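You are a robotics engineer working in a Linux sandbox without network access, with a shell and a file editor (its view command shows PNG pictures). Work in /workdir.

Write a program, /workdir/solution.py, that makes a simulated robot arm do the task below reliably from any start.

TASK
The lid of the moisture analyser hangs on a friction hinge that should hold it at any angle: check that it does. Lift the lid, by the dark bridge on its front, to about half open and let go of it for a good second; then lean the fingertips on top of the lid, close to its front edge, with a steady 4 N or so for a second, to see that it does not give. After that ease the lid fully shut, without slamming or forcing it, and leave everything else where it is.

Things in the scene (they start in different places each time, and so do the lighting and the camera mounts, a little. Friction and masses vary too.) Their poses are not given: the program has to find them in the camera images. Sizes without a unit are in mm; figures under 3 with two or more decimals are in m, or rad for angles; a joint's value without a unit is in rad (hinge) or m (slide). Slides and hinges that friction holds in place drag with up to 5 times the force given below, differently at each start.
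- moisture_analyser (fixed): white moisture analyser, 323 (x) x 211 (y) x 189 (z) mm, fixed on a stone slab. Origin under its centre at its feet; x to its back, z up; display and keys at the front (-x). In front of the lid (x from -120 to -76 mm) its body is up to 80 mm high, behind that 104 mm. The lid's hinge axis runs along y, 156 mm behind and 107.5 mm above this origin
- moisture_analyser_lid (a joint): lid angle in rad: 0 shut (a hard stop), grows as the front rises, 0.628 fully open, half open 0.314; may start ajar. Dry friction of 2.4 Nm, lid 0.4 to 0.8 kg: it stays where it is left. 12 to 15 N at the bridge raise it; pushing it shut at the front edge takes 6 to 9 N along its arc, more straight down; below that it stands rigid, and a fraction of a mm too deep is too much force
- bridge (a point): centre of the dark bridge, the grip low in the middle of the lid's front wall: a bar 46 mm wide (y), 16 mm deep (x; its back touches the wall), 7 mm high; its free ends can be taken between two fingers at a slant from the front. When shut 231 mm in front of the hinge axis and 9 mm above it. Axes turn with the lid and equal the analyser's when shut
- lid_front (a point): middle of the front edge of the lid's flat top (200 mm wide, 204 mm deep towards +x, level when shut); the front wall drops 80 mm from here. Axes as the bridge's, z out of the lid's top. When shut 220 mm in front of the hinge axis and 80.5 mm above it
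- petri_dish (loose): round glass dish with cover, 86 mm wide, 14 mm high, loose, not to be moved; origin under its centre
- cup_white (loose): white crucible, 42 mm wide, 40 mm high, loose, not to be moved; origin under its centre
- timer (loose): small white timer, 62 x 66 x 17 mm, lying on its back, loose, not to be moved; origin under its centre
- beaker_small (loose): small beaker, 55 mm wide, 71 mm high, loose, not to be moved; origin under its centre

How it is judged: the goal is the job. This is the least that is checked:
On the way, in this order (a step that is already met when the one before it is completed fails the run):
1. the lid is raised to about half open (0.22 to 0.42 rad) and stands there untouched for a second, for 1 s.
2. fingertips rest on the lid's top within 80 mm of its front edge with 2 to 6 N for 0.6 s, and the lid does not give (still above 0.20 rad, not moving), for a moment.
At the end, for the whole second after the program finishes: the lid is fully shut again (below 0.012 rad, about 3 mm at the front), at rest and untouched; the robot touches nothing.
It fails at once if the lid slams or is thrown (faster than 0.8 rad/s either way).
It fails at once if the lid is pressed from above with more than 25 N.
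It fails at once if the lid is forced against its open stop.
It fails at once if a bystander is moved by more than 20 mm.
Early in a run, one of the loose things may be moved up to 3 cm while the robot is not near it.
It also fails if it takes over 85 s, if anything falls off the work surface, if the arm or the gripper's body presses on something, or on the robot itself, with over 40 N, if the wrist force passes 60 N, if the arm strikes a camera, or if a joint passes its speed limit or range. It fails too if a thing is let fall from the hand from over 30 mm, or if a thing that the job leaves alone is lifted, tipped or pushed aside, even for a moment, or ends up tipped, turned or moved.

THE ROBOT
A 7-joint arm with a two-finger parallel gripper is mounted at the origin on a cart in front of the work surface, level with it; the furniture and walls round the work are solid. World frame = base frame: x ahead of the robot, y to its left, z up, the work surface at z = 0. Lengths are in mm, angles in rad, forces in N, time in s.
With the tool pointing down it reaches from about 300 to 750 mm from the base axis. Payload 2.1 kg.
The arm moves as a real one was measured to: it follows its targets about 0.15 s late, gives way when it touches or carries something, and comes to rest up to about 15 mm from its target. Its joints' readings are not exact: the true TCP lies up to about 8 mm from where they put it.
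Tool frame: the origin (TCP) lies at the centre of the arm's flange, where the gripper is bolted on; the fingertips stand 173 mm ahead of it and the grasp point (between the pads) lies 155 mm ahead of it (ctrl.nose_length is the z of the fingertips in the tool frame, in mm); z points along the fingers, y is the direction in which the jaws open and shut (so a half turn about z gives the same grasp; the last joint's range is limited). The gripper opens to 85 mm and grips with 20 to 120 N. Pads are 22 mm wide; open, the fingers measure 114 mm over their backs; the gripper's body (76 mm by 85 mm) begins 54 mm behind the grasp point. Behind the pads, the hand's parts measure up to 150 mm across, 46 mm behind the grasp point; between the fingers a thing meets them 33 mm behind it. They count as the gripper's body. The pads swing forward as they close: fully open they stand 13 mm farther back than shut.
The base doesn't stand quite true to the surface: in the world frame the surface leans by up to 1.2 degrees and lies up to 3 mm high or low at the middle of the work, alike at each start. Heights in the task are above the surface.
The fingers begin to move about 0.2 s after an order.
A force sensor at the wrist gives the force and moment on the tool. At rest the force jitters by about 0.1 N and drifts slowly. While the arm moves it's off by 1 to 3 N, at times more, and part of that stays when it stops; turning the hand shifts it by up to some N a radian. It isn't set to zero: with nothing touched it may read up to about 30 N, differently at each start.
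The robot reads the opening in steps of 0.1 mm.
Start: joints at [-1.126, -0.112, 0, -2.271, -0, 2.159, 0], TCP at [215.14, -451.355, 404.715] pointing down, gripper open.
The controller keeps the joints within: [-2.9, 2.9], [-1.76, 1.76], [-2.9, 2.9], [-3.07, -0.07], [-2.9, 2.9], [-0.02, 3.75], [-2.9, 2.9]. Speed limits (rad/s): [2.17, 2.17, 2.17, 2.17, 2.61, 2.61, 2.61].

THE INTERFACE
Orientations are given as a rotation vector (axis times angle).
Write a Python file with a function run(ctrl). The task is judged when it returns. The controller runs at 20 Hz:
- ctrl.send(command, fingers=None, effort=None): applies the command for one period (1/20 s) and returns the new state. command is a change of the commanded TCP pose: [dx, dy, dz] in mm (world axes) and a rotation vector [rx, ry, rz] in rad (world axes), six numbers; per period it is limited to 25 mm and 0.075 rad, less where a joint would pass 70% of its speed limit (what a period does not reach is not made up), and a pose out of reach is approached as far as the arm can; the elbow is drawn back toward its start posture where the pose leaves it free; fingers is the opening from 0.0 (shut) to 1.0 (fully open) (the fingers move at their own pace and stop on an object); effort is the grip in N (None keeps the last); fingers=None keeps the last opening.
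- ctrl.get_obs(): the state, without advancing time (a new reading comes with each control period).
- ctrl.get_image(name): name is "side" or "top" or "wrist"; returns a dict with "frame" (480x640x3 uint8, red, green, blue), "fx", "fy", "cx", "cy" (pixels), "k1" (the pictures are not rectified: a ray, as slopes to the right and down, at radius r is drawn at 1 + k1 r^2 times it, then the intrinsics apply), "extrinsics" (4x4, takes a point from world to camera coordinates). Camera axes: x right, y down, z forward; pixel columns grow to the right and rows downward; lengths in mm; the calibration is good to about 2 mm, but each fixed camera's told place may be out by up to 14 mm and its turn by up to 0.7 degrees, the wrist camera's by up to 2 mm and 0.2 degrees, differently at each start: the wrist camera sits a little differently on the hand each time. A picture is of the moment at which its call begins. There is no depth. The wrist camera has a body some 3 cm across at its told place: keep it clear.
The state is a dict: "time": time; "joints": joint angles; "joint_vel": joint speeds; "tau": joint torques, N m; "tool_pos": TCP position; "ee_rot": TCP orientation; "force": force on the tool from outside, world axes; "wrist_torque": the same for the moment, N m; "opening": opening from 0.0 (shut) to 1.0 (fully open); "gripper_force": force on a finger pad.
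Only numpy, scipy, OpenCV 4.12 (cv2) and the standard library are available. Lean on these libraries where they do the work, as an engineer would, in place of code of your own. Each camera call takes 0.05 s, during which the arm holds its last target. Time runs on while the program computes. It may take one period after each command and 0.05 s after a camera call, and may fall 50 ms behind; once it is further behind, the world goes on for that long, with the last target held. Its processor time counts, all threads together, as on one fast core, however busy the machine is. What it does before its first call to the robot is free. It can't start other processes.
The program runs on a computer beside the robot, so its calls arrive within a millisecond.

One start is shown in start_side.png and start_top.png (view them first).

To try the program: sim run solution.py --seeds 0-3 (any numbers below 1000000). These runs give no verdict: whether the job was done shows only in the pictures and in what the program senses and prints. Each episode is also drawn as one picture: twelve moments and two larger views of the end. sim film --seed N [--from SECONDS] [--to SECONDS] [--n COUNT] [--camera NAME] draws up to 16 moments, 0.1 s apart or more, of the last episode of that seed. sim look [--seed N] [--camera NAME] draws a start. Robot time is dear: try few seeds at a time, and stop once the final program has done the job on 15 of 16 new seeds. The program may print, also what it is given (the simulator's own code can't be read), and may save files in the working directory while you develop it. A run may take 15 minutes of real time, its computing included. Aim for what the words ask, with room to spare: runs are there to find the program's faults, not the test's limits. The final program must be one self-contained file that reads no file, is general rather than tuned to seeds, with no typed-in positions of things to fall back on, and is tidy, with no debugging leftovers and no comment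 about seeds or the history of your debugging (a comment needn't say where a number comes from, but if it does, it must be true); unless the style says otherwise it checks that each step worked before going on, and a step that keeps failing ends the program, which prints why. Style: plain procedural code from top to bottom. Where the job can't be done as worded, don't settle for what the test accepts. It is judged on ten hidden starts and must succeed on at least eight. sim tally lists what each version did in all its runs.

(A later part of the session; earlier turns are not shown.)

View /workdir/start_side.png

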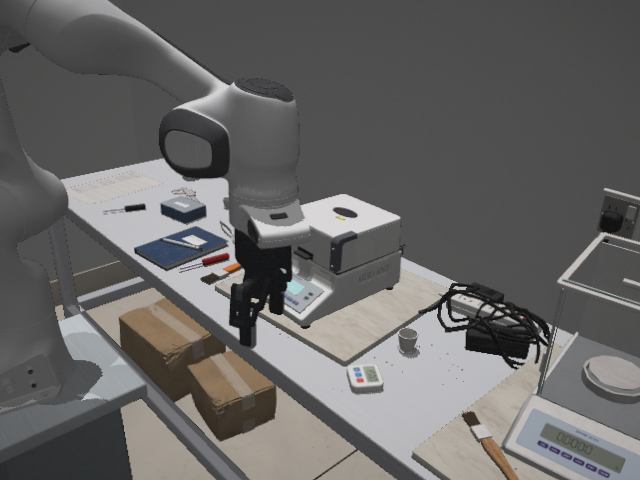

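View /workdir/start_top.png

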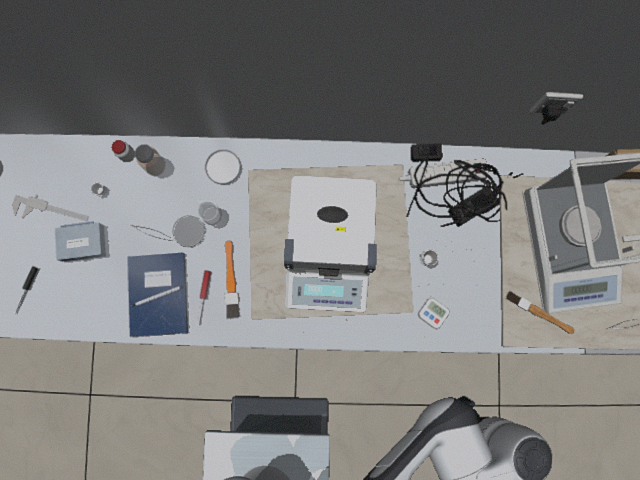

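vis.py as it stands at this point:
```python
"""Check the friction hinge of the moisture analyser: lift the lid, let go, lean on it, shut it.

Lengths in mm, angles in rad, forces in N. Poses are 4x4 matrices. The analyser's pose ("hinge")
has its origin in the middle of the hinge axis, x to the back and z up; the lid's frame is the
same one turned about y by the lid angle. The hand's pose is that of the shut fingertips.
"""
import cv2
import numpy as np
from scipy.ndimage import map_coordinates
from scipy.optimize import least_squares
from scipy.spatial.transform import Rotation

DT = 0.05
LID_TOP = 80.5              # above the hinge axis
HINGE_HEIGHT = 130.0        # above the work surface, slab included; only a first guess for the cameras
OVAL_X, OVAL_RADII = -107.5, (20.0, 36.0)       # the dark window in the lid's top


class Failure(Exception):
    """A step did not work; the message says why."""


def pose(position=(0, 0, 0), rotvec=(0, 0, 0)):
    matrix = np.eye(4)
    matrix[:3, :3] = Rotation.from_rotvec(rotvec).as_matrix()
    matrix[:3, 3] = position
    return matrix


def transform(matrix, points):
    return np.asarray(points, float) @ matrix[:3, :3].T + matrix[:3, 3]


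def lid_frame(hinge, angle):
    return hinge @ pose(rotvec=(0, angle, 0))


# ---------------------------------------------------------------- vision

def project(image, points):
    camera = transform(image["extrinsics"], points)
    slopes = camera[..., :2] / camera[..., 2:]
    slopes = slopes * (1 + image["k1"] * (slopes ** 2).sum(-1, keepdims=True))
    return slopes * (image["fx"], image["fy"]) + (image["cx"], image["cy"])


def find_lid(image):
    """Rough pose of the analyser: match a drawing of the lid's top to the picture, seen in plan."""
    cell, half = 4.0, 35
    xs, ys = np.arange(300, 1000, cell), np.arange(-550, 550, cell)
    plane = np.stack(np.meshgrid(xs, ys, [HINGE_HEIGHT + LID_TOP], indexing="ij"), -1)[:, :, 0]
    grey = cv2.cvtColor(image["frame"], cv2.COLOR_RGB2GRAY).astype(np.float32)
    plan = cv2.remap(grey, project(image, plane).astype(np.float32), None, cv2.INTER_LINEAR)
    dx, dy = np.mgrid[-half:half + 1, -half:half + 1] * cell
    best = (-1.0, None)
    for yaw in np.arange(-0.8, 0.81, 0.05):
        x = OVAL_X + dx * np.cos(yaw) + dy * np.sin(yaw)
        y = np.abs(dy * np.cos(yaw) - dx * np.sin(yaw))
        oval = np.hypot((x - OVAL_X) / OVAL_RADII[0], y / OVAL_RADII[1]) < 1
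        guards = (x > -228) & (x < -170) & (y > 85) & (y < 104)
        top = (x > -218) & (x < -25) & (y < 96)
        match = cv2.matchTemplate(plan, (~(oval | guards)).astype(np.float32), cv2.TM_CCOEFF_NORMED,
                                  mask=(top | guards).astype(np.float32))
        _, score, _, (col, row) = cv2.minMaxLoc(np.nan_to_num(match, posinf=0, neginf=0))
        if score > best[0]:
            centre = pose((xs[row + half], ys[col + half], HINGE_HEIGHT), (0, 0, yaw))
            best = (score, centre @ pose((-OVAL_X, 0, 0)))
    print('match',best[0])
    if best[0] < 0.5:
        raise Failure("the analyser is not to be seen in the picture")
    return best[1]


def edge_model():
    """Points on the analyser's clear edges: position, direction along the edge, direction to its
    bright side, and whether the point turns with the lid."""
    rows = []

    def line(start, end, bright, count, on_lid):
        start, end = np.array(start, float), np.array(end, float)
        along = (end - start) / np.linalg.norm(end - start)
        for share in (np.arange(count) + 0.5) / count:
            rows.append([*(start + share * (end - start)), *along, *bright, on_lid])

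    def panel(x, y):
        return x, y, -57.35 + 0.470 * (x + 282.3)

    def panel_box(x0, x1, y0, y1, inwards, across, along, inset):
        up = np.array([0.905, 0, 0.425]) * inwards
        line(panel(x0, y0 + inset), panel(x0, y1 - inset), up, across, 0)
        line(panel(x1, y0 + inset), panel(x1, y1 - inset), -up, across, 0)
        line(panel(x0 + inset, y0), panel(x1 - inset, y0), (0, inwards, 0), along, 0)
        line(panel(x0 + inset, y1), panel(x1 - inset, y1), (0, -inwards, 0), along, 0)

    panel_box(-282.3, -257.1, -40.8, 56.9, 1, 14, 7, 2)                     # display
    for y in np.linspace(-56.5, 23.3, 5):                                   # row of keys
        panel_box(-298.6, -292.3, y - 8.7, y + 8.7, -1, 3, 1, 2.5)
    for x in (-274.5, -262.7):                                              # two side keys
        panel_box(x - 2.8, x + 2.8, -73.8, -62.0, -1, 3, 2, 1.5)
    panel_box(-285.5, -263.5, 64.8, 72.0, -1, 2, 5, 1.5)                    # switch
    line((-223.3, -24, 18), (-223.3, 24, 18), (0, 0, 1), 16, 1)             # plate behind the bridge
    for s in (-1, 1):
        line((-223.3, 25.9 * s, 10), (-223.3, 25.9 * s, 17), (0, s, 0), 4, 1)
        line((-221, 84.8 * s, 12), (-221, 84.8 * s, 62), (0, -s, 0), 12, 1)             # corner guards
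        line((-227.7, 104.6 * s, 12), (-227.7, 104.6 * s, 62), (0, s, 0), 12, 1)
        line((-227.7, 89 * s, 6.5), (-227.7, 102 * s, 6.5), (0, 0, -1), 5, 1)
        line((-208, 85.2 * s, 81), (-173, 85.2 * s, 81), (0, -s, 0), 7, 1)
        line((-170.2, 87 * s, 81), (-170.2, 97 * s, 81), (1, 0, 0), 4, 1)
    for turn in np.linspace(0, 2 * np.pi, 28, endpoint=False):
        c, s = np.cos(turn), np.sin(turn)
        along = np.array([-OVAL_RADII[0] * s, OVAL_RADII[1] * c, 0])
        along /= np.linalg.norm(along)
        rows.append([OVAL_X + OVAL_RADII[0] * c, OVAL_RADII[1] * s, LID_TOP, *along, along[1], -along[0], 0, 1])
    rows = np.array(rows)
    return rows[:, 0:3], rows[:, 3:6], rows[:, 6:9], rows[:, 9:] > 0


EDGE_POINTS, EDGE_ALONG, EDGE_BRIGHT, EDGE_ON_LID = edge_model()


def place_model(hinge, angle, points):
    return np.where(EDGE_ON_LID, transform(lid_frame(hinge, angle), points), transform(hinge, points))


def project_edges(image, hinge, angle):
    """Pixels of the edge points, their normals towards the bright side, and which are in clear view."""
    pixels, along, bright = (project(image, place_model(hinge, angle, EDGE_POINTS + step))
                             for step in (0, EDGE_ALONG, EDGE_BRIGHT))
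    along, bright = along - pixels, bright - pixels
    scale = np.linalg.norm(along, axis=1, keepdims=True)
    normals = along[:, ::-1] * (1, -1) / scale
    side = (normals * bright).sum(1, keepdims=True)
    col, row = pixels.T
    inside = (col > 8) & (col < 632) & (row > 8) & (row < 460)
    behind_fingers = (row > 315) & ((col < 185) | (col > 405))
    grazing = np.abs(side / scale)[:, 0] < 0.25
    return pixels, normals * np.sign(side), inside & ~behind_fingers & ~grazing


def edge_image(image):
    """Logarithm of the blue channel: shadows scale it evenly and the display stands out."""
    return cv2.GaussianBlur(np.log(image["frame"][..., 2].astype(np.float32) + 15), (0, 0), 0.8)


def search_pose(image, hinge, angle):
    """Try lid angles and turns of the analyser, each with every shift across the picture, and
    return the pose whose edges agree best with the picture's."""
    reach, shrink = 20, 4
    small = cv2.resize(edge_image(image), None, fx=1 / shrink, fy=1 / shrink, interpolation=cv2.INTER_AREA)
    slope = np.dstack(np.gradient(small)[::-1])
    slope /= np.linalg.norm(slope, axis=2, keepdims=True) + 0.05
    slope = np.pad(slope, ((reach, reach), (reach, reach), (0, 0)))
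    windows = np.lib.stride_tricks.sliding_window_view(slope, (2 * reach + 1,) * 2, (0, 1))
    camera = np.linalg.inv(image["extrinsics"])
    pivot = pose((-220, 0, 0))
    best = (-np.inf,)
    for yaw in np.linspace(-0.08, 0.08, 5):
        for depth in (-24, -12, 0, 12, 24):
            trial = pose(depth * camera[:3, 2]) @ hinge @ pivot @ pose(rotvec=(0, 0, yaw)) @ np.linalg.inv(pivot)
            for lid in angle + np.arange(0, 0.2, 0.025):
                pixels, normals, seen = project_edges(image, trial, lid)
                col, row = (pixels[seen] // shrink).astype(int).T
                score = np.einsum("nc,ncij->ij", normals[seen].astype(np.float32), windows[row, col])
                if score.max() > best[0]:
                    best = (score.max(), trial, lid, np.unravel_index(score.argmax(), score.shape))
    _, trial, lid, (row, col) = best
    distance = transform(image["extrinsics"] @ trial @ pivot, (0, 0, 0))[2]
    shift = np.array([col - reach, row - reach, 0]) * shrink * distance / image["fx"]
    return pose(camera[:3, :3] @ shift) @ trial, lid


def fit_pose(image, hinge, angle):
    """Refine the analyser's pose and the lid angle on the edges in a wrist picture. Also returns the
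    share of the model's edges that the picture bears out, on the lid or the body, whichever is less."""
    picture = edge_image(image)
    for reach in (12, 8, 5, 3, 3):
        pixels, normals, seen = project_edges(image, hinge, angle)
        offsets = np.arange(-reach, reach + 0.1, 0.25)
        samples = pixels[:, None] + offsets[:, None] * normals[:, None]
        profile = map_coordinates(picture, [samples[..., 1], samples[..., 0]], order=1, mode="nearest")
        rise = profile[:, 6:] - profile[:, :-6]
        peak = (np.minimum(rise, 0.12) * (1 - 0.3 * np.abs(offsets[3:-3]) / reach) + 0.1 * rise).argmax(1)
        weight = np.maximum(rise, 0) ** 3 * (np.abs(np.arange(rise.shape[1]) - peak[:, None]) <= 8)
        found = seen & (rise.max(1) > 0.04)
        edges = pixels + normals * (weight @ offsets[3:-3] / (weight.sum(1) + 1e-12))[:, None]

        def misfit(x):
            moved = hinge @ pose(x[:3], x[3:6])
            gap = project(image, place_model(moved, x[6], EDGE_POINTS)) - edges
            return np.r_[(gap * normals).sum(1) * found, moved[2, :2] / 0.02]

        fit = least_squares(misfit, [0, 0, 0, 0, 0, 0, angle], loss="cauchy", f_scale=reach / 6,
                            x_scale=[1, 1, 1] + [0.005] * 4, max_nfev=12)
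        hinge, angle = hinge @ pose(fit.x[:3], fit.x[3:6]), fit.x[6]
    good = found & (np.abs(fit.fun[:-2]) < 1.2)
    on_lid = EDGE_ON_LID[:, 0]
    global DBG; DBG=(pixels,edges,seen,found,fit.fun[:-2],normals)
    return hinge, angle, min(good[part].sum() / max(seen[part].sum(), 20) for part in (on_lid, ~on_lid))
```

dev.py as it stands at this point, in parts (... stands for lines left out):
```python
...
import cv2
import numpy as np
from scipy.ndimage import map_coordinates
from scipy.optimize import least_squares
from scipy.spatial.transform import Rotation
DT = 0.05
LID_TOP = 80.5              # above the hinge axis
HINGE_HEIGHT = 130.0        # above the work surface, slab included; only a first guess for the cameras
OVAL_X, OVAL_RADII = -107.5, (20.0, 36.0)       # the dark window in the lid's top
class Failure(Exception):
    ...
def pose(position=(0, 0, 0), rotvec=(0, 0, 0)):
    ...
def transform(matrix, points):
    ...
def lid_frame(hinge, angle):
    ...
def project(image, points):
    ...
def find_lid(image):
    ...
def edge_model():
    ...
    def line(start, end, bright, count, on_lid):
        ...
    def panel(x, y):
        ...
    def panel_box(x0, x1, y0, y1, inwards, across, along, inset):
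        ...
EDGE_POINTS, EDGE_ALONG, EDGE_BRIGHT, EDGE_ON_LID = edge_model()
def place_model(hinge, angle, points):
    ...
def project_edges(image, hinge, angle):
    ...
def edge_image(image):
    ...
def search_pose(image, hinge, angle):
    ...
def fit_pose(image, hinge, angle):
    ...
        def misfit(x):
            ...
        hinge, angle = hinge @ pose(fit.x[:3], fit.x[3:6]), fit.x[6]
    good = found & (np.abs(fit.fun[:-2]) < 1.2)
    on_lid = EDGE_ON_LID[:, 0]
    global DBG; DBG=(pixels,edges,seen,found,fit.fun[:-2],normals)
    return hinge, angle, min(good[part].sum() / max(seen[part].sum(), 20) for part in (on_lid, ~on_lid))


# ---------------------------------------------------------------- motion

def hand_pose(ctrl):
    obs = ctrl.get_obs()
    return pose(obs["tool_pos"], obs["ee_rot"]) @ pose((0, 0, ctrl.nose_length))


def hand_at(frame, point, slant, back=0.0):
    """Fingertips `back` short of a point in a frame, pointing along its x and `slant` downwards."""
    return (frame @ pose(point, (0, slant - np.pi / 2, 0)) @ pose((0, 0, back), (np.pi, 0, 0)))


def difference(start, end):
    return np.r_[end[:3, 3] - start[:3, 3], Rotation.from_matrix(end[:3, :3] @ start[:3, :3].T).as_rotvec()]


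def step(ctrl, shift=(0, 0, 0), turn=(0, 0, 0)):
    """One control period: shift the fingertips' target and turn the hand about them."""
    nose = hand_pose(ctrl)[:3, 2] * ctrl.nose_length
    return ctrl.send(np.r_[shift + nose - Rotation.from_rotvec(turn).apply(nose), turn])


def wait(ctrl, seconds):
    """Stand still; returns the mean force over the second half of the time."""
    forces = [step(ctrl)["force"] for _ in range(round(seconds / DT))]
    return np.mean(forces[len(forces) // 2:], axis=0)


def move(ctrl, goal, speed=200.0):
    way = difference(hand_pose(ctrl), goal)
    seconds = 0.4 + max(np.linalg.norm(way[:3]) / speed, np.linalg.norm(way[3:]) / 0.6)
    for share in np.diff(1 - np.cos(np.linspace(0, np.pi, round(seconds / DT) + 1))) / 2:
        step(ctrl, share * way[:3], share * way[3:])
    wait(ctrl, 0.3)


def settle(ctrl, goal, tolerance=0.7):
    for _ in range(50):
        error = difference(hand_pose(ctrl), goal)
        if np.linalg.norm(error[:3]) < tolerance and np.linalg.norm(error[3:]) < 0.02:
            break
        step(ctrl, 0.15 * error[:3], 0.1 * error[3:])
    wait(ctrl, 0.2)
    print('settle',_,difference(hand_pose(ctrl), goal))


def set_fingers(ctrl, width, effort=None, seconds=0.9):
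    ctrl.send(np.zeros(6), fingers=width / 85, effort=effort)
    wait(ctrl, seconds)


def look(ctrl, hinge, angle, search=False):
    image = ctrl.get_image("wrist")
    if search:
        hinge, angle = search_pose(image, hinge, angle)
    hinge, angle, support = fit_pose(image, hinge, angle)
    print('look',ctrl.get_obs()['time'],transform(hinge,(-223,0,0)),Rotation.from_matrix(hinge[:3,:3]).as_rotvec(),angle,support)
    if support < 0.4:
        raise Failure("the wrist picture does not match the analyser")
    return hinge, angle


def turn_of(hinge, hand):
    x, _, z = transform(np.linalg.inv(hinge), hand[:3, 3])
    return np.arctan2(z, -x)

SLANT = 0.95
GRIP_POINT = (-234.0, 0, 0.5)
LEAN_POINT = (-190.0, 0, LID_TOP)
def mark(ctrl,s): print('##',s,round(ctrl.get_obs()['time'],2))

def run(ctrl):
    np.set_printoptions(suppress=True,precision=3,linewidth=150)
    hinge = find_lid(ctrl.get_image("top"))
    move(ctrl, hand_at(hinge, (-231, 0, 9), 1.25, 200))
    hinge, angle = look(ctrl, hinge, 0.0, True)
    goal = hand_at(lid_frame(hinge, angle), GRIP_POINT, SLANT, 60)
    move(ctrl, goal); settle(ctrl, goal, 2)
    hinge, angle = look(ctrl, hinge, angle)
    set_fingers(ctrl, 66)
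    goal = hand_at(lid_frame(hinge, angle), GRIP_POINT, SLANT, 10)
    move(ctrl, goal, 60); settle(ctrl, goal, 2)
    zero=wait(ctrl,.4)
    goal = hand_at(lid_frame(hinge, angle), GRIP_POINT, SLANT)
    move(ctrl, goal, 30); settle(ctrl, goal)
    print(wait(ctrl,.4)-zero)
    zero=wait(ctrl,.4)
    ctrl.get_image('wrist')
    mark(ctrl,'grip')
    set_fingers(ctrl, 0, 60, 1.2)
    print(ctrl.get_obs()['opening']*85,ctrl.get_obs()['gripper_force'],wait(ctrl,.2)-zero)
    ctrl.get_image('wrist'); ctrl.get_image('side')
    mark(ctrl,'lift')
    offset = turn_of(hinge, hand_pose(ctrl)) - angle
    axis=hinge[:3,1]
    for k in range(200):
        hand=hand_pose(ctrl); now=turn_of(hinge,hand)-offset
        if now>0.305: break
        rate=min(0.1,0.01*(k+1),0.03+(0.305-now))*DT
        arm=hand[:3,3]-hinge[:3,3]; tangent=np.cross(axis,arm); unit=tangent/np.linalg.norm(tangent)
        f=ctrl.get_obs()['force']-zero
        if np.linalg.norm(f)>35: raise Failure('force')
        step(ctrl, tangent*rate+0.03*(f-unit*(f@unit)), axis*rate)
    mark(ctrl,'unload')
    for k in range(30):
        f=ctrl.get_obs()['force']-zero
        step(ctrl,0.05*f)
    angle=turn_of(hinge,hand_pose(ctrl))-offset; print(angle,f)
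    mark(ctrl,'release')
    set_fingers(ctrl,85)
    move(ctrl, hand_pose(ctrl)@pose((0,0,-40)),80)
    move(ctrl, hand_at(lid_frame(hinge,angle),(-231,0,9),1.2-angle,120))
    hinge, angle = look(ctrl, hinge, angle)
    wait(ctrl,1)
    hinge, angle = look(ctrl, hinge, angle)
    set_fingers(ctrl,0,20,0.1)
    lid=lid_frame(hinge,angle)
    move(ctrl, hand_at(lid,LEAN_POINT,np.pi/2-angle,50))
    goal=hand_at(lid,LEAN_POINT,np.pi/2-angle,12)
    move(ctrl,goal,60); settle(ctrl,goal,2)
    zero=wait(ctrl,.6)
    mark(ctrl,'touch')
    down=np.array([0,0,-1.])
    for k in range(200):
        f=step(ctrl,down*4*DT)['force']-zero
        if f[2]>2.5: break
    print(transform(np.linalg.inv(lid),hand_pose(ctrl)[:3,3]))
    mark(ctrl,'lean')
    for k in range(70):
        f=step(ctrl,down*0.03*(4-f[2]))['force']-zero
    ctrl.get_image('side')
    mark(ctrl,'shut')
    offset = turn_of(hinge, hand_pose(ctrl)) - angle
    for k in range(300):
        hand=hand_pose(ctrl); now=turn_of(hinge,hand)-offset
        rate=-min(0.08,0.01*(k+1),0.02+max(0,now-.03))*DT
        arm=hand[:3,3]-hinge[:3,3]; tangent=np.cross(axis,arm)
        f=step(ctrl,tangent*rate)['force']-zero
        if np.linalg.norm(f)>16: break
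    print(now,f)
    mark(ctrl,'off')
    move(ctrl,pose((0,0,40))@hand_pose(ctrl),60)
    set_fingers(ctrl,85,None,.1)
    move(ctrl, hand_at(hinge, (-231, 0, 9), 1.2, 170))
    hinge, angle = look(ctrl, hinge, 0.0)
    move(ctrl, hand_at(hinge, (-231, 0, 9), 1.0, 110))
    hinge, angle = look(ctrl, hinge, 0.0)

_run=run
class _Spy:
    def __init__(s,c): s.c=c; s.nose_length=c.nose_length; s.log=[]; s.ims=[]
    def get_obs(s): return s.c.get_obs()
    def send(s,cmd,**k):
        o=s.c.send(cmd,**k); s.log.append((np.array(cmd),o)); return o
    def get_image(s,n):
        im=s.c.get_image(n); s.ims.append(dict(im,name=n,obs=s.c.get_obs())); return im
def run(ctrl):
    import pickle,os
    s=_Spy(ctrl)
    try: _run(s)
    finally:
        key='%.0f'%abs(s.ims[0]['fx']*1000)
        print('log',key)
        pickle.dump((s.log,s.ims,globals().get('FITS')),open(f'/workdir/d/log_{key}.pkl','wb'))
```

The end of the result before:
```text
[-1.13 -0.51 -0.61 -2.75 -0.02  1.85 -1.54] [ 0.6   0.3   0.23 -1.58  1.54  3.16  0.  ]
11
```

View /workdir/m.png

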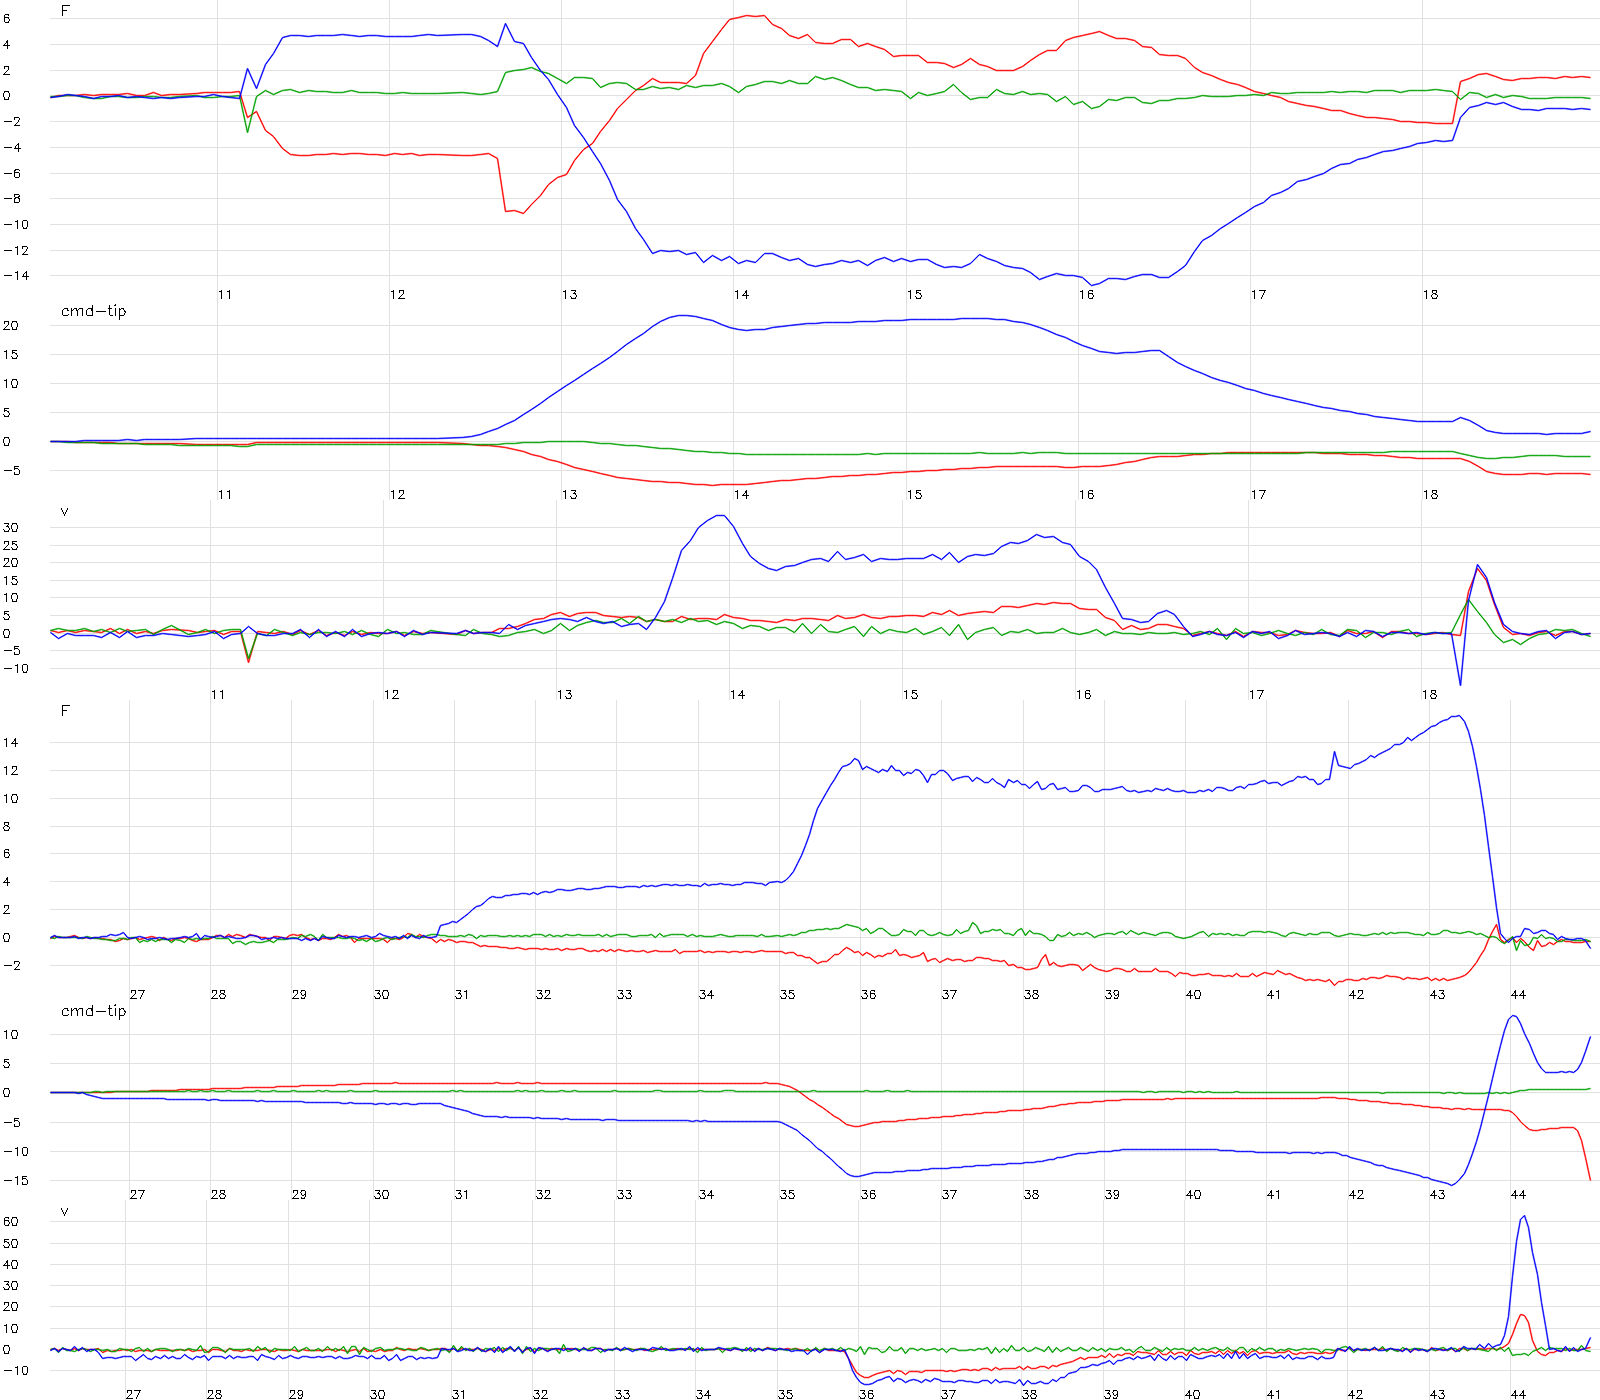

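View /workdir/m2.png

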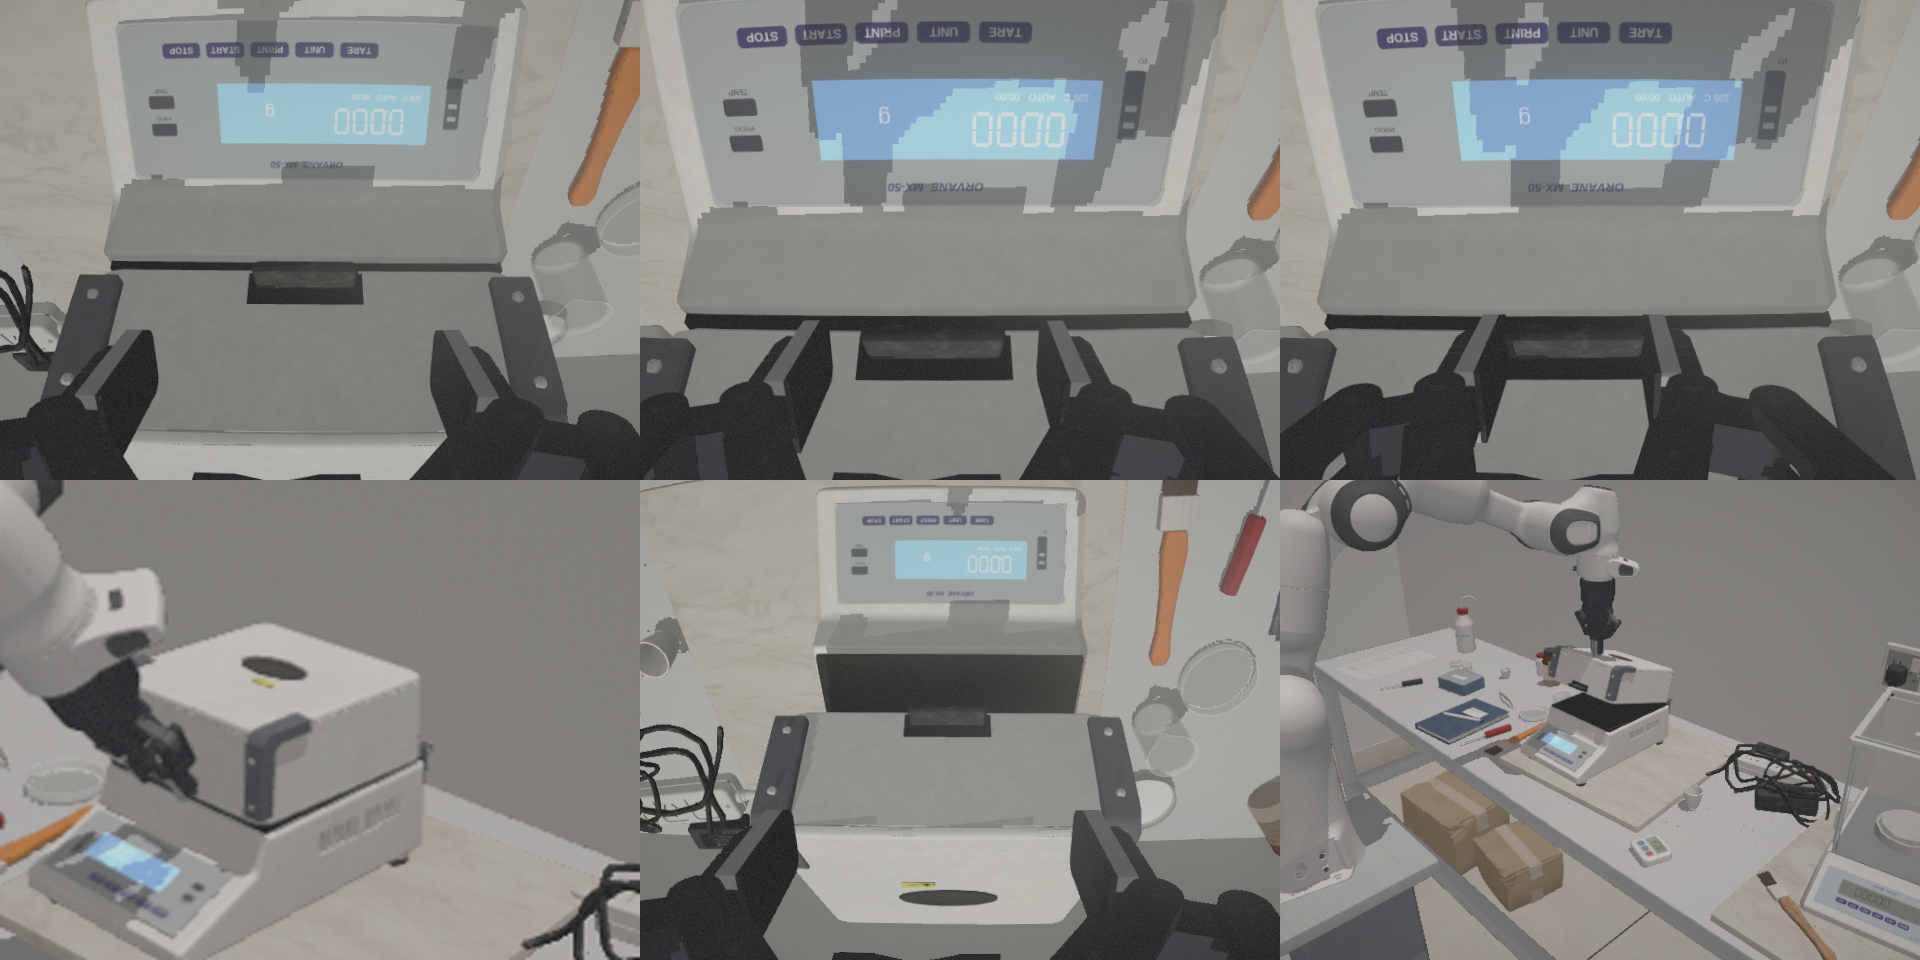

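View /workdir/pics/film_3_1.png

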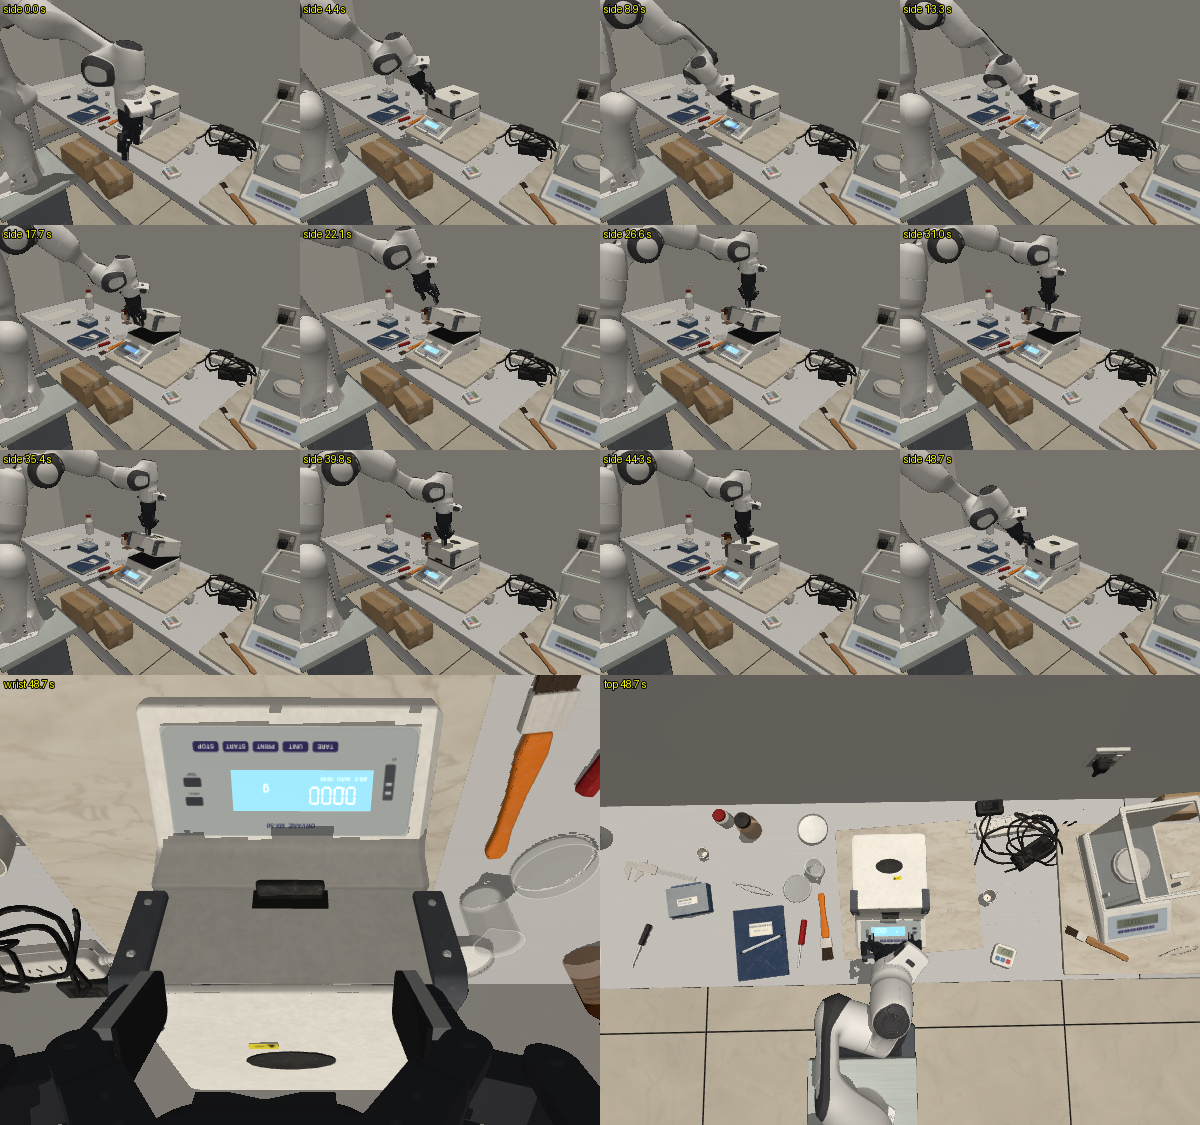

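```bash
cd /workdir; python3 - <<'E'
v=open('vis.py').read()
v=v.replace("    print('match',best[0])\n","").replace("    global DBG; DBG=(pixels,edges,seen,found,fit.fun[:-2],normals)\n","")
v=v.replace("-57.35 + 0.470 * (x + 282.3)","-58.9 + 0.477 * (x + 282.0)")
v=v.replace("panel_box(-282.3, -257.1,","panel_box(-282.0, -256.9,").replace("panel_box(-298.6, -292.3,","panel_box(-298.3, -292.1,").replace("(-274.5, -262.7)","(-274.2, -262.6)").replace("panel_box(-285.5, -263.5,","panel_box(-285.2, -263.5,")
v=v.replace("def search_pose(image, hinge, angle):","def search_pose(image, hinge, angles):").replace("for lid in angle + np.arange(0, 0.2, 0.025):","for lid in angles:")
v=v.replace("Try lid angles and turns of the analyser, each with every shift across the picture, and\n    return","Try lid angles, turns and distances of the analyser, each with every shift across the picture,\n    and return")
a=v.index("DT = 0.05");b=v.index("class Failure")
v=v[:a]+'''DT = 0.05
TRIES = 3

# The analyser, in the lid's frame
BRIDGE = (-231.0, 0.0, 9.0)
BRIDGE_WIDTH = 46.0
LID_TOP = 80.5
OVAL_X, OVAL_RADII = -107.5, (20.0, 36.0)   # the dark window in the lid's top
HINGE_HEIGHT = 130.0                        # above the bench, slab included; a first guess for the cameras
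HALF_OPEN = 0.314
SHUT_BELOW = 0.006

# The hand
FULL_WIDTH = 85.0
PAD_EDGE = (-11.0, 0.0, 0.0)                # the edge of the fingertips that meets the sloping lid
GRIP_POINT = (-234.0, 0.0, -1.0)            # here the pads cover the bridge's ends and clear the wall
GRIP_SLANT = 0.95
LEAN_POINT = (-188.0, 0.0, LID_TOP)
LEAN_FORCE = 4.0
MAX_LIFT_FORCE = 40.0
MAX_PRESS_FORCE = 20.0
UP = np.array([0.0, 0.0, 1.0])


'''+v[b:]
m='''

# ---------------------------------------------------------------- motion

def hand_pose(ctrl):
    obs = ctrl.get_obs()
    return pose(obs["tool_pos"], obs["ee_rot"]) @ pose((0, 0, ctrl.nose_length))


def hand_at(frame, point, slant, back=0.0):
    """Fingertips `back` short of a point in a frame, pointing along its x and `slant` downwards."""
    return frame @ pose(point, (0, slant - np.pi / 2, 0)) @ pose((0, 0, back), (np.pi, 0, 0))


def difference(start, end):
    turn = Rotation.from_matrix(end[:3, :3] @ start[:3, :3].T).as_rotvec()
    return end[:3, 3] - start[:3, 3], turn


def bearing(hinge, point):
    """Angle of a point about the hinge axis, growing as the lid opens."""
    x, _, z = transform(np.linalg.inv(hinge), point)
    return np.arctan2(z, -x)


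def step(ctrl, shift=(0, 0, 0), turn=(0, 0, 0)):
    """For one period, shift the fingertips' target and turn the hand about them; returns the force."""
    nose = hand_pose(ctrl)[:3, 2] * ctrl.nose_length
    return ctrl.send(np.r_[shift + nose - Rotation.from_rotvec(turn).apply(nose), turn])["force"]


def wait(ctrl, seconds):
    """Stand still; returns the mean force over the second half of the time."""
    forces = [step(ctrl) for _ in range(round(seconds / DT))]
    return np.mean(forces[len(forces) // 2:], axis=0)


def set_fingers(ctrl, width, seconds, effort=None):
    ctrl.send(np.zeros(6), fingers=width / FULL_WIDTH, effort=effort)
    wait(ctrl, seconds)


def move(ctrl, goal, speed=200.0, tolerance=4.0, guard=20.0):
    """Move in a straight line, then work off the error the arm comes to rest with."""
    start_force = ctrl.get_obs()["force"]

    def guarded_step(shift, turn):
        if np.linalg.norm(step(ctrl, shift, turn) - start_force) > guard:
            raise Failure("the hand ran into something")

    shift, turn = difference(hand_pose(ctrl), goal)
    seconds = 0.4 + max(np.linalg.norm(shift) / speed, np.linalg.norm(turn) / 0.5)
    for share in np.diff(1 - np.cos(np.linspace(0, np.pi, round(seconds / DT) + 1))) / 2:
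        guarded_step(share * shift, share * turn)
    wait(ctrl, 0.3)
    for _ in range(50):
        shift, turn = difference(hand_pose(ctrl), goal)
        if np.linalg.norm(shift) < tolerance and np.linalg.norm(turn) < 0.03:
            break
        guarded_step(0.15 * shift, 0.1 * turn)
    if np.linalg.norm(shift) > tolerance + 3:
        raise Failure(f"the hand stays {np.linalg.norm(shift):.0f} mm from its goal")
    wait(ctrl, 0.2)


def back_off(ctrl, distance, speed=50.0):
    """Draw the hand back along its fingers."""
    shift = -distance * hand_pose(ctrl)[:3, 2]
    count = round(distance / speed / DT)
    for _ in range(count):
        step(ctrl, shift / count)
    wait(ctrl, 0.3)


# ---------------------------------------------------------------- the steps of the job

def look(ctrl, hinge, angle):
    """Measure the analyser's pose and the lid angle with the wrist camera, starting from a guess."""
    for attempt in range(TRIES):
        image = ctrl.get_image("wrist")
        fits = [fit_pose(image, hinge, angle)]
        if fits[0][2] < 0.75:
            angles = np.arange(0, 0.45 if attempt else angle + 0.12, 0.025)
            fits.append(fit_pose(image, *search_pose(image, hinge, angles)))
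        best = max(fits, key=lambda fit: fit[2])
        if best[2] > 0.5:
            return best[:2]
        back_off(ctrl, 15)
    raise Failure("the wrist picture does not match the analyser")


def survey(ctrl, hinge, angle, distance):
    """Open the hand and look at the analyser from in front of and above the bridge."""
    set_fingers(ctrl, FULL_WIDTH, DT)
    move(ctrl, hand_at(lid_frame(hinge, angle), BRIDGE, 1.2 - angle, distance))
    return look(ctrl, hinge, angle)


def grip_bridge(ctrl, hinge, angle):
    """Take the bridge by its ends; returns the force reading from just before the fingers closed."""
    lid = lid_frame(hinge, angle)
    set_fingers(ctrl, BRIDGE_WIDTH + 20, 0.3)
    move(ctrl, hand_at(lid, GRIP_POINT, GRIP_SLANT, 10), speed=60, tolerance=1.5, guard=12)
    move(ctrl, hand_at(lid, GRIP_POINT, GRIP_SLANT), speed=30, tolerance=0.8, guard=10)
    zero = wait(ctrl, 0.3)
    set_fingers(ctrl, 0, 0.9, effort=60)
    check_grip(ctrl)
    return zero


def check_grip(ctrl):
    width = ctrl.get_obs()["opening"] * FULL_WIDTH
    if abs(width - BRIDGE_WIDTH) > 8:
        raise Failure(f"the fingers do not hold the bridge (they stand {width:.0f} mm apart)")


def swing_half_open(ctrl, hinge, angle, zero):
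    """Lead the gripped bridge along its arc, yielding across it, then take the strain off."""
    axis = hinge[:3, 1]
    offset = bearing(hinge, hand_pose(ctrl)[:3, 3]) - angle
    force = np.zeros(3)
    for count in range(200):
        tips = hand_pose(ctrl)[:3, 3]
        left = HALF_OPEN - (bearing(hinge, tips) - offset)
        if left < 0:
            break
        check_grip(ctrl)
        if np.linalg.norm(force) > MAX_LIFT_FORCE:
            raise Failure("the lid is too hard to lift")
        turn = min(0.1, 0.01 * (count + 1), 0.03 + left) * DT
        arc = np.cross(axis, tips - hinge[:3, 3])
        across = force - arc * (force @ arc) / (arc @ arc)
        force = step(ctrl, arc * turn + 0.03 * across, axis * turn) - zero
    for _ in range(25):
        force = step(ctrl, 0.08 * force) - zero


def raise_lid(ctrl, hinge, angle):
    """Lift the lid by the bridge until the camera sees it half open, with the hand clear of it."""
    for _ in range(TRIES):
        move(ctrl, hand_at(lid_frame(hinge, angle), GRIP_POINT, GRIP_SLANT, 60), tolerance=2)
        hinge, angle = look(ctrl, hinge, angle)
        try:
            zero = grip_bridge(ctrl, hinge, angle)
            swing_half_open(ctrl, hinge, angle, zero)
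            angle = HALF_OPEN
        except Failure as trouble:
            print(f"Lifting the lid: {trouble}")
        set_fingers(ctrl, FULL_WIDTH, 0.7)
        back_off(ctrl, 40)
        hinge, angle = survey(ctrl, hinge, angle, 120)
        if abs(angle - HALF_OPEN) < 0.06:
            return hinge, angle
    raise Failure(f"the lid could not be set half open (it stands at {angle:.3f} rad)")


def check_lid_stays(ctrl, hinge, angle):
    wait(ctrl, 1.2)
    _, later = look(ctrl, hinge, angle)
    if abs(later - angle) > 0.01:
        raise Failure(f"the hinge does not hold: left alone, the lid went from {angle:.3f} to {later:.3f} rad")
    print(f"Left alone, the lid stays at {later:.3f} rad")


def find_lid_top(ctrl, hinge, angle):
    """Feel for the lid's top with the shut fingertips and stop just clear of it; returns the force
    reading there."""
    lid = lid_frame(hinge, angle)
    set_fingers(ctrl, 0, DT, effort=20)
    move(ctrl, hand_at(lid, LEAN_POINT, np.pi / 2 - angle, 45))
    move(ctrl, hand_at(lid, LEAN_POINT, np.pi / 2 - angle, 18), speed=60, tolerance=2)
    zero = wait(ctrl, 0.4)
    for _ in range(110):
        if (step(ctrl, -8 * DT * UP) - zero) @ UP > 2.0:
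            back_off(ctrl, 7, speed=10)
            return wait(ctrl, 0.6)
    raise Failure("the fingertips do not find the lid's top")


def lean_on_lid(ctrl, zero):
    """Build up the leaning force, hold it steady and check that the lid does not sink under it."""
    force, steady = 0.0, []
    for _ in range(240):
        push = np.clip(0.08 * (LEAN_FORCE - force), -0.25, 0.25)
        force = np.linalg.norm(step(ctrl, -push * UP) - zero)
        height = hand_pose(ctrl)[2, 3]
        steady = steady + [(force, height)] if abs(force - LEAN_FORCE) < 0.6 else []
        if len(steady) * DT >= 1.4:
            forces, heights = np.transpose(steady)
            sag = heights[:4].mean() - heights[-4:].mean()
            if sag > 1.0:
                raise Failure(f"the hinge does not hold: the lid gave {sag:.1f} mm under the fingertips")
            print(f"Under {forces.mean():.1f} N the lid holds (the fingertips sank {sag:.2f} mm)")
            return
    raise Failure("the leaning force does not become steady")


def push_shut(ctrl, hinge, angle, zero, margin):
    """Push the lid down its arc, slowly at the end, until the force tops the hinge's drag by `margin`."""
    axis = hinge[:3, 1]
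    offset = bearing(hinge, transform(hand_pose(ctrl), PAD_EDGE)) - angle
    forces, drags = [], []
    for count in range(300):
        edge = transform(hand_pose(ctrl), PAD_EDGE)
        now = bearing(hinge, edge) - offset
        turn = min(0.08, 0.01 * (count + 1), 0.02 + max(0.0, now - 0.025)) * DT
        force = ctrl.get_obs()["force"] - zero
        forces.append(np.linalg.norm(force))
        if 0.03 < now < angle - 0.02:
            drags.append(forces[-1])
        drag = np.median(drags[-20:]) if drags else 10.0
        if forces[-1] > MAX_PRESS_FORCE or (now < 0.03 and min(forces[-3:]) > drag + margin):
            break
        along_top = lid_frame(hinge, now)[:3, 0]
        step(ctrl, -turn * np.cross(axis, edge - hinge[:3, 3]) + 0.03 * (force @ along_top) * along_top)
    back_off(ctrl, 50)


def shut_lid(ctrl, hinge, angle, zero):
    """Starting with the fingertips on the lid, ease it shut until the camera sees it so."""
    for attempt in range(TRIES):
        if attempt:
            zero = find_lid_top(ctrl, hinge, angle)
        push_shut(ctrl, hinge, angle, zero, margin=3.0 + 2.0 * attempt)
        hinge, angle = survey(ctrl, hinge, 0.0, 140)
        if angle < SHUT_BELOW:
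            print(f"The lid is shut ({angle:.3f} rad)")
            return
    raise Failure(f"the lid does not shut (it stands at {angle:.3f} rad)")


def run(ctrl):
    try:
        hinge = find_lid(ctrl.get_image("top"))
        hinge, angle = survey(ctrl, hinge, 0.0, 200)
        hinge, angle = raise_lid(ctrl, hinge, angle)
        check_lid_stays(ctrl, hinge, angle)
        zero = find_lid_top(ctrl, hinge, angle)
        lean_on_lid(ctrl, zero)
        shut_lid(ctrl, hinge, angle, zero)
    except Failure as trouble:
        print(f"Stopped: {trouble}")
        back_off(ctrl, 40)
'''
open('solution.py','w').write(v+m)
E
cat >> harness.py <<'E'
def _wrap(name,show):
    f=globals()[name]
    def g(ctrl,*a,**k):
        t=ctrl.get_obs()['time']; r=f(ctrl,*a,**k); s=show(ctrl,a,r); print(f'   [{t:.1f}-{ctrl.get_obs()["time"]:.1f}] {name}',s); return r
    globals()[name]=g
np.set_printoptions(suppress=True,precision=2,linewidth=150)
_fp=fit_pose
_S=[]
def fit_pose(*a):
    r=_fp(*a); _S.append(round(float(r[2]),2)); return r
def _lk(c,a,r):
    s=f"{transform(r[0],(-223,0,0))} {Rotation.from_matrix(r[0][:3,:3]).as_rotvec()} lid {r[1]:.4f} sup {_S} moved {transform(r[0],(-223,0,0))-transform(a[0],(-223,0,0))}"; _S.clear(); return s
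_wrap('look',_lk)
_wrap('grip_bridge',lambda c,a,r:f"w {c.get_obs()['opening']*85:.1f} F {c.get_obs()['force']-r} tip {transform(np.linalg.inv(lid_frame(*a)),hand_pose(c)[:3,3])}")
def _fs(c,a,r,z):
    t=[np.linalg.norm(o['force']-z) for _,o in c.log[-int(r):]]; return f"peak {max(t):.1f}"
_wrap('swing_half_open',lambda c,a,r:f"w {c.get_obs()['opening']*85:.1f} F {c.get_obs()['force']-a[2]} "+_fs(c,a,100,a[2]))
_wrap('find_lid_top',lambda c,a,r:f"edge {transform(np.linalg.inv(lid_frame(*a)),transform(hand_pose(c),PAD_EDGE))}")
_wrap('lean_on_lid',lambda c,a,r:f"F {c.get_obs()['force']-a[0]}")
_wrap('push_shut',lambda c,a,r:f"zero after {c.get_obs()['force']-a[2]} "+_fs(c,a,150,a[2]))
E
cat solution.py harness.py > dev.py; sim run dev.py --seeds 6-9
```

```text
seed 6: ran (45.08 s, 0.38 s of it while the program computed)
  peaks (forces smoothed over 0.04 s; joint_speed as a share of its limit): {'wrist_N': 14.52, 'joint_speed': 0.52}
  printed:
       [4.0-4.3] look [578.04 -94.18 138.  ] [-0.01 -0.01 -0.35] lid 0.0667 sup [0.39, 0.97] moved [2.54 0.22 8.  ]
       [5.8-5.9] look [574.08 -88.12 136.55] [ 0.   -0.   -0.34] lid 0.0657 sup [0.95] moved [-3.96  6.05 -1.45]
       [5.9-11.0] grip_bridge w 43.4 F [-8.59  1.73  6.3 ] tip [-233.71    1.08   -1.22]
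       [11.0-16.0] swing_half_open w 43.4 F [-2.7   0.36 -2.38] peak 13.8
       [19.3-19.3] look [578.45 -93.24 137.22] [-0.01 -0.   -0.35] lid 0.3038 sup [1.0] moved [ 4.37 -5.12  0.67]
       [20.5-20.6] look [578.46 -93.23 137.2 ] [-0.01 -0.   -0.35] lid 0.3040 sup [1.0] moved [ 0.01  0.01 -0.03]
    Left alone, the lid stays at 0.304 rad
       [20.6-29.2] find_lid_top edge [-197.92   -0.3    73.21]
    Under 3.8 N the lid holds (the fingertips sank -0.00 mm)
       [29.2-32.8] lean_on_lid F [-0.96  0.31  3.83]
       [32.8-41.5] push_shut zero after [-0.16 -0.04 -0.33] peak 13.9
       [43.7-43.8] look [577.13 -92.13 137.24] [-0.01 -0.01 -0.35] lid -0.0110 sup [1.0] moved [-1.32  1.11  0.02]
    The lid is shut (-0.011 rad)
    log 549094
seed 7: ran (45.66 s, 0.66 s of it while the program computed)
  peaks (forces smoothed over 0.04 s; joint_speed as a share of its limit): {'wrist_N': 14.68, 'joint_speed': 0.54}
  printed:
       [3.6-4.1] look [ 555.87 -195.05  137.77] [-0.02 -0.   -0.21] lid 0.0703 sup [0.44, 1.0] moved [-2.93 -8.    7.77]
       [6.4-6.5] look [ 552.1  -193.1   137.28] [-0.02 -0.   -0.21] lid 0.0695 sup [0.89] moved [-3.77  1.96 -0.49]
       [6.5-11.5] grip_bridge w 43.5 F [-8.93  2.98  6.15] tip [-233.77   -0.67   -1.07]
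       [11.5-16.6] swing_half_open w 43.4 F [-2.59  1.05 -2.3 ] peak 14.9
       [19.9-19.9] look [ 557.07 -193.52  137.38] [-0.01 -0.   -0.2 ] lid 0.3105 sup [0.95] moved [ 4.97 -0.42  0.1 ]
       [21.1-21.2] look [ 557.08 -193.52  137.36] [-0.01 -0.   -0.2 ] lid 0.3106 sup [0.95] moved [ 0.01 -0.01 -0.02]
    Left alone, the lid stays at 0.311 rad
       [21.2-29.9] find_lid_top edge [-198.36    0.77   72.97]
    Under 3.8 N the lid holds (the fingertips sank -0.00 mm)
       [29.9-33.3] lean_on_lid F [-0.78  0.33  3.9 ]
       [33.3-42.0] push_shut zero after [ 0.02 -0.09 -0.65] peak 12.8
       [44.2-44.3] look [ 555.53 -193.16  137.4 ] [-0.01 -0.   -0.2 ] lid -0.0115 sup [1.0] moved [-1.55  0.35  0.02]
    The lid is shut (-0.011 rad)
    log 549094
seed 8: ran (45.84 s, 0.59 s of it while the program computed)
  peaks (forces smoothed over 0.04 s; joint_speed as a share of its limit): {'wrist_N': 14.21, 'joint_speed': 0.5}
  printed:
       [3.9-4.4] look [567.61 -87.64 136.81] [-0.01 -0.   -0.08] lid 0.0664 sup [0.39, 0.99] moved [-1.04  0.59  6.81]
       [6.7-6.7] look [563.87 -85.26 136.62] [-0.01 -0.   -0.08] lid 0.0658 sup [0.98] moved [-3.73  2.38 -0.19]
       [6.7-11.8] grip_bridge w 43.5 F [-8.04  0.63  5.76] tip [-234.01   -1.57   -1.45]
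       [11.8-16.8] swing_half_open w 43.4 F [-2.71  0.53 -2.43] peak 15.1
       [20.1-20.2] look [568.39 -85.58 136.4 ] [-0.01 -0.   -0.08] lid 0.3116 sup [1.0] moved [ 4.52 -0.32 -0.22]
       [21.4-21.4] look [568.4  -85.58 136.43] [-0.01 -0.   -0.08] lid 0.3116 sup [0.99] moved [ 0.01 -0.    0.03]
    Left alone, the lid stays at 0.312 rad
       [21.4-30.2] find_lid_top edge [-198.19    0.57   72.88]
    Under 3.8 N the lid holds (the fingertips sank 0.03 mm)
       [30.2-33.6] lean_on_lid F [-0.87  0.    3.89]
       [33.6-42.3] push_shut zero after [ 0.21  0.06 -0.23] peak 13.3
       [44.4-44.5] look [567.01 -85.34 136.5 ] [-0.01 -0.   -0.08] lid -0.0115 sup [1.0] moved [-1.38  0.24  0.1 ]
    The lid is shut (-0.011 rad)
    log 549094
seed 9: ran (44.99 s, 0.34 s of it while the program computed)
  peaks (forces smoothed over 0.04 s; joint_speed as a share of its limit): {'wrist_N': 14.91, 'joint_speed': 0.55}
  printed:
       [3.8-4.1] look [ 587.34 -171.58  136.79] [-0.02  0.   -0.08] lid 0.0527 sup [0.28, 0.96] moved [-13.3  -11.35   6.79]
       [5.6-5.7] look [ 582.88 -171.32  135.97] [-0.02  0.   -0.09] lid 0.0523 sup [0.89] moved [-4.46  0.26 -0.82]
       [5.7-10.7] grip_bridge w 43.5 F [-3.83  1.69  1.25] tip [-233.05   -0.84   -0.43]
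       [10.7-16.0] swing_half_open w 43.4 F [-2.77  0.95 -2.49] peak 15.7
       [19.3-19.4] look [ 588.61 -170.01  136.54] [-0.01  0.   -0.08] lid 0.3066 sup [0.98] moved [5.72 1.31 0.57]
       [20.6-20.6] look [ 588.61 -170.01  136.57] [-0.01  0.   -0.08] lid 0.3065 sup [0.98] moved [0.   0.   0.02]
    Left alone, the lid stays at 0.306 rad
       [20.6-29.3] find_lid_top edge [-197.71    0.19   75.83]
    Under 3.8 N the lid holds (the fingertips sank 0.01 mm)
       [29.3-32.8] lean_on_lid F [-0.96  0.2   3.81]
       [32.8-41.4] push_shut zero after [-0.05 -0.08 -0.38] peak 12.1
       [43.6-43.6] look [ 587.12 -170.12  136.57] [-0.02  0.   -0.08] lid -0.0109 sup [1.0] moved [-1.49 -0.11  0.03]
    The lid is shut (-0.011 rad)
    log 549094
seed 6 drawn, picture: /workdir/pics/film_7_6.png
seed 7 drawn, picture: /workdir/pics/film_7_7.png
seed 8 drawn, picture: /workdir/pics/film_7_8.png
seed 9 drawn, picture: /workdir/pics/film_7_9.png
4 run
```

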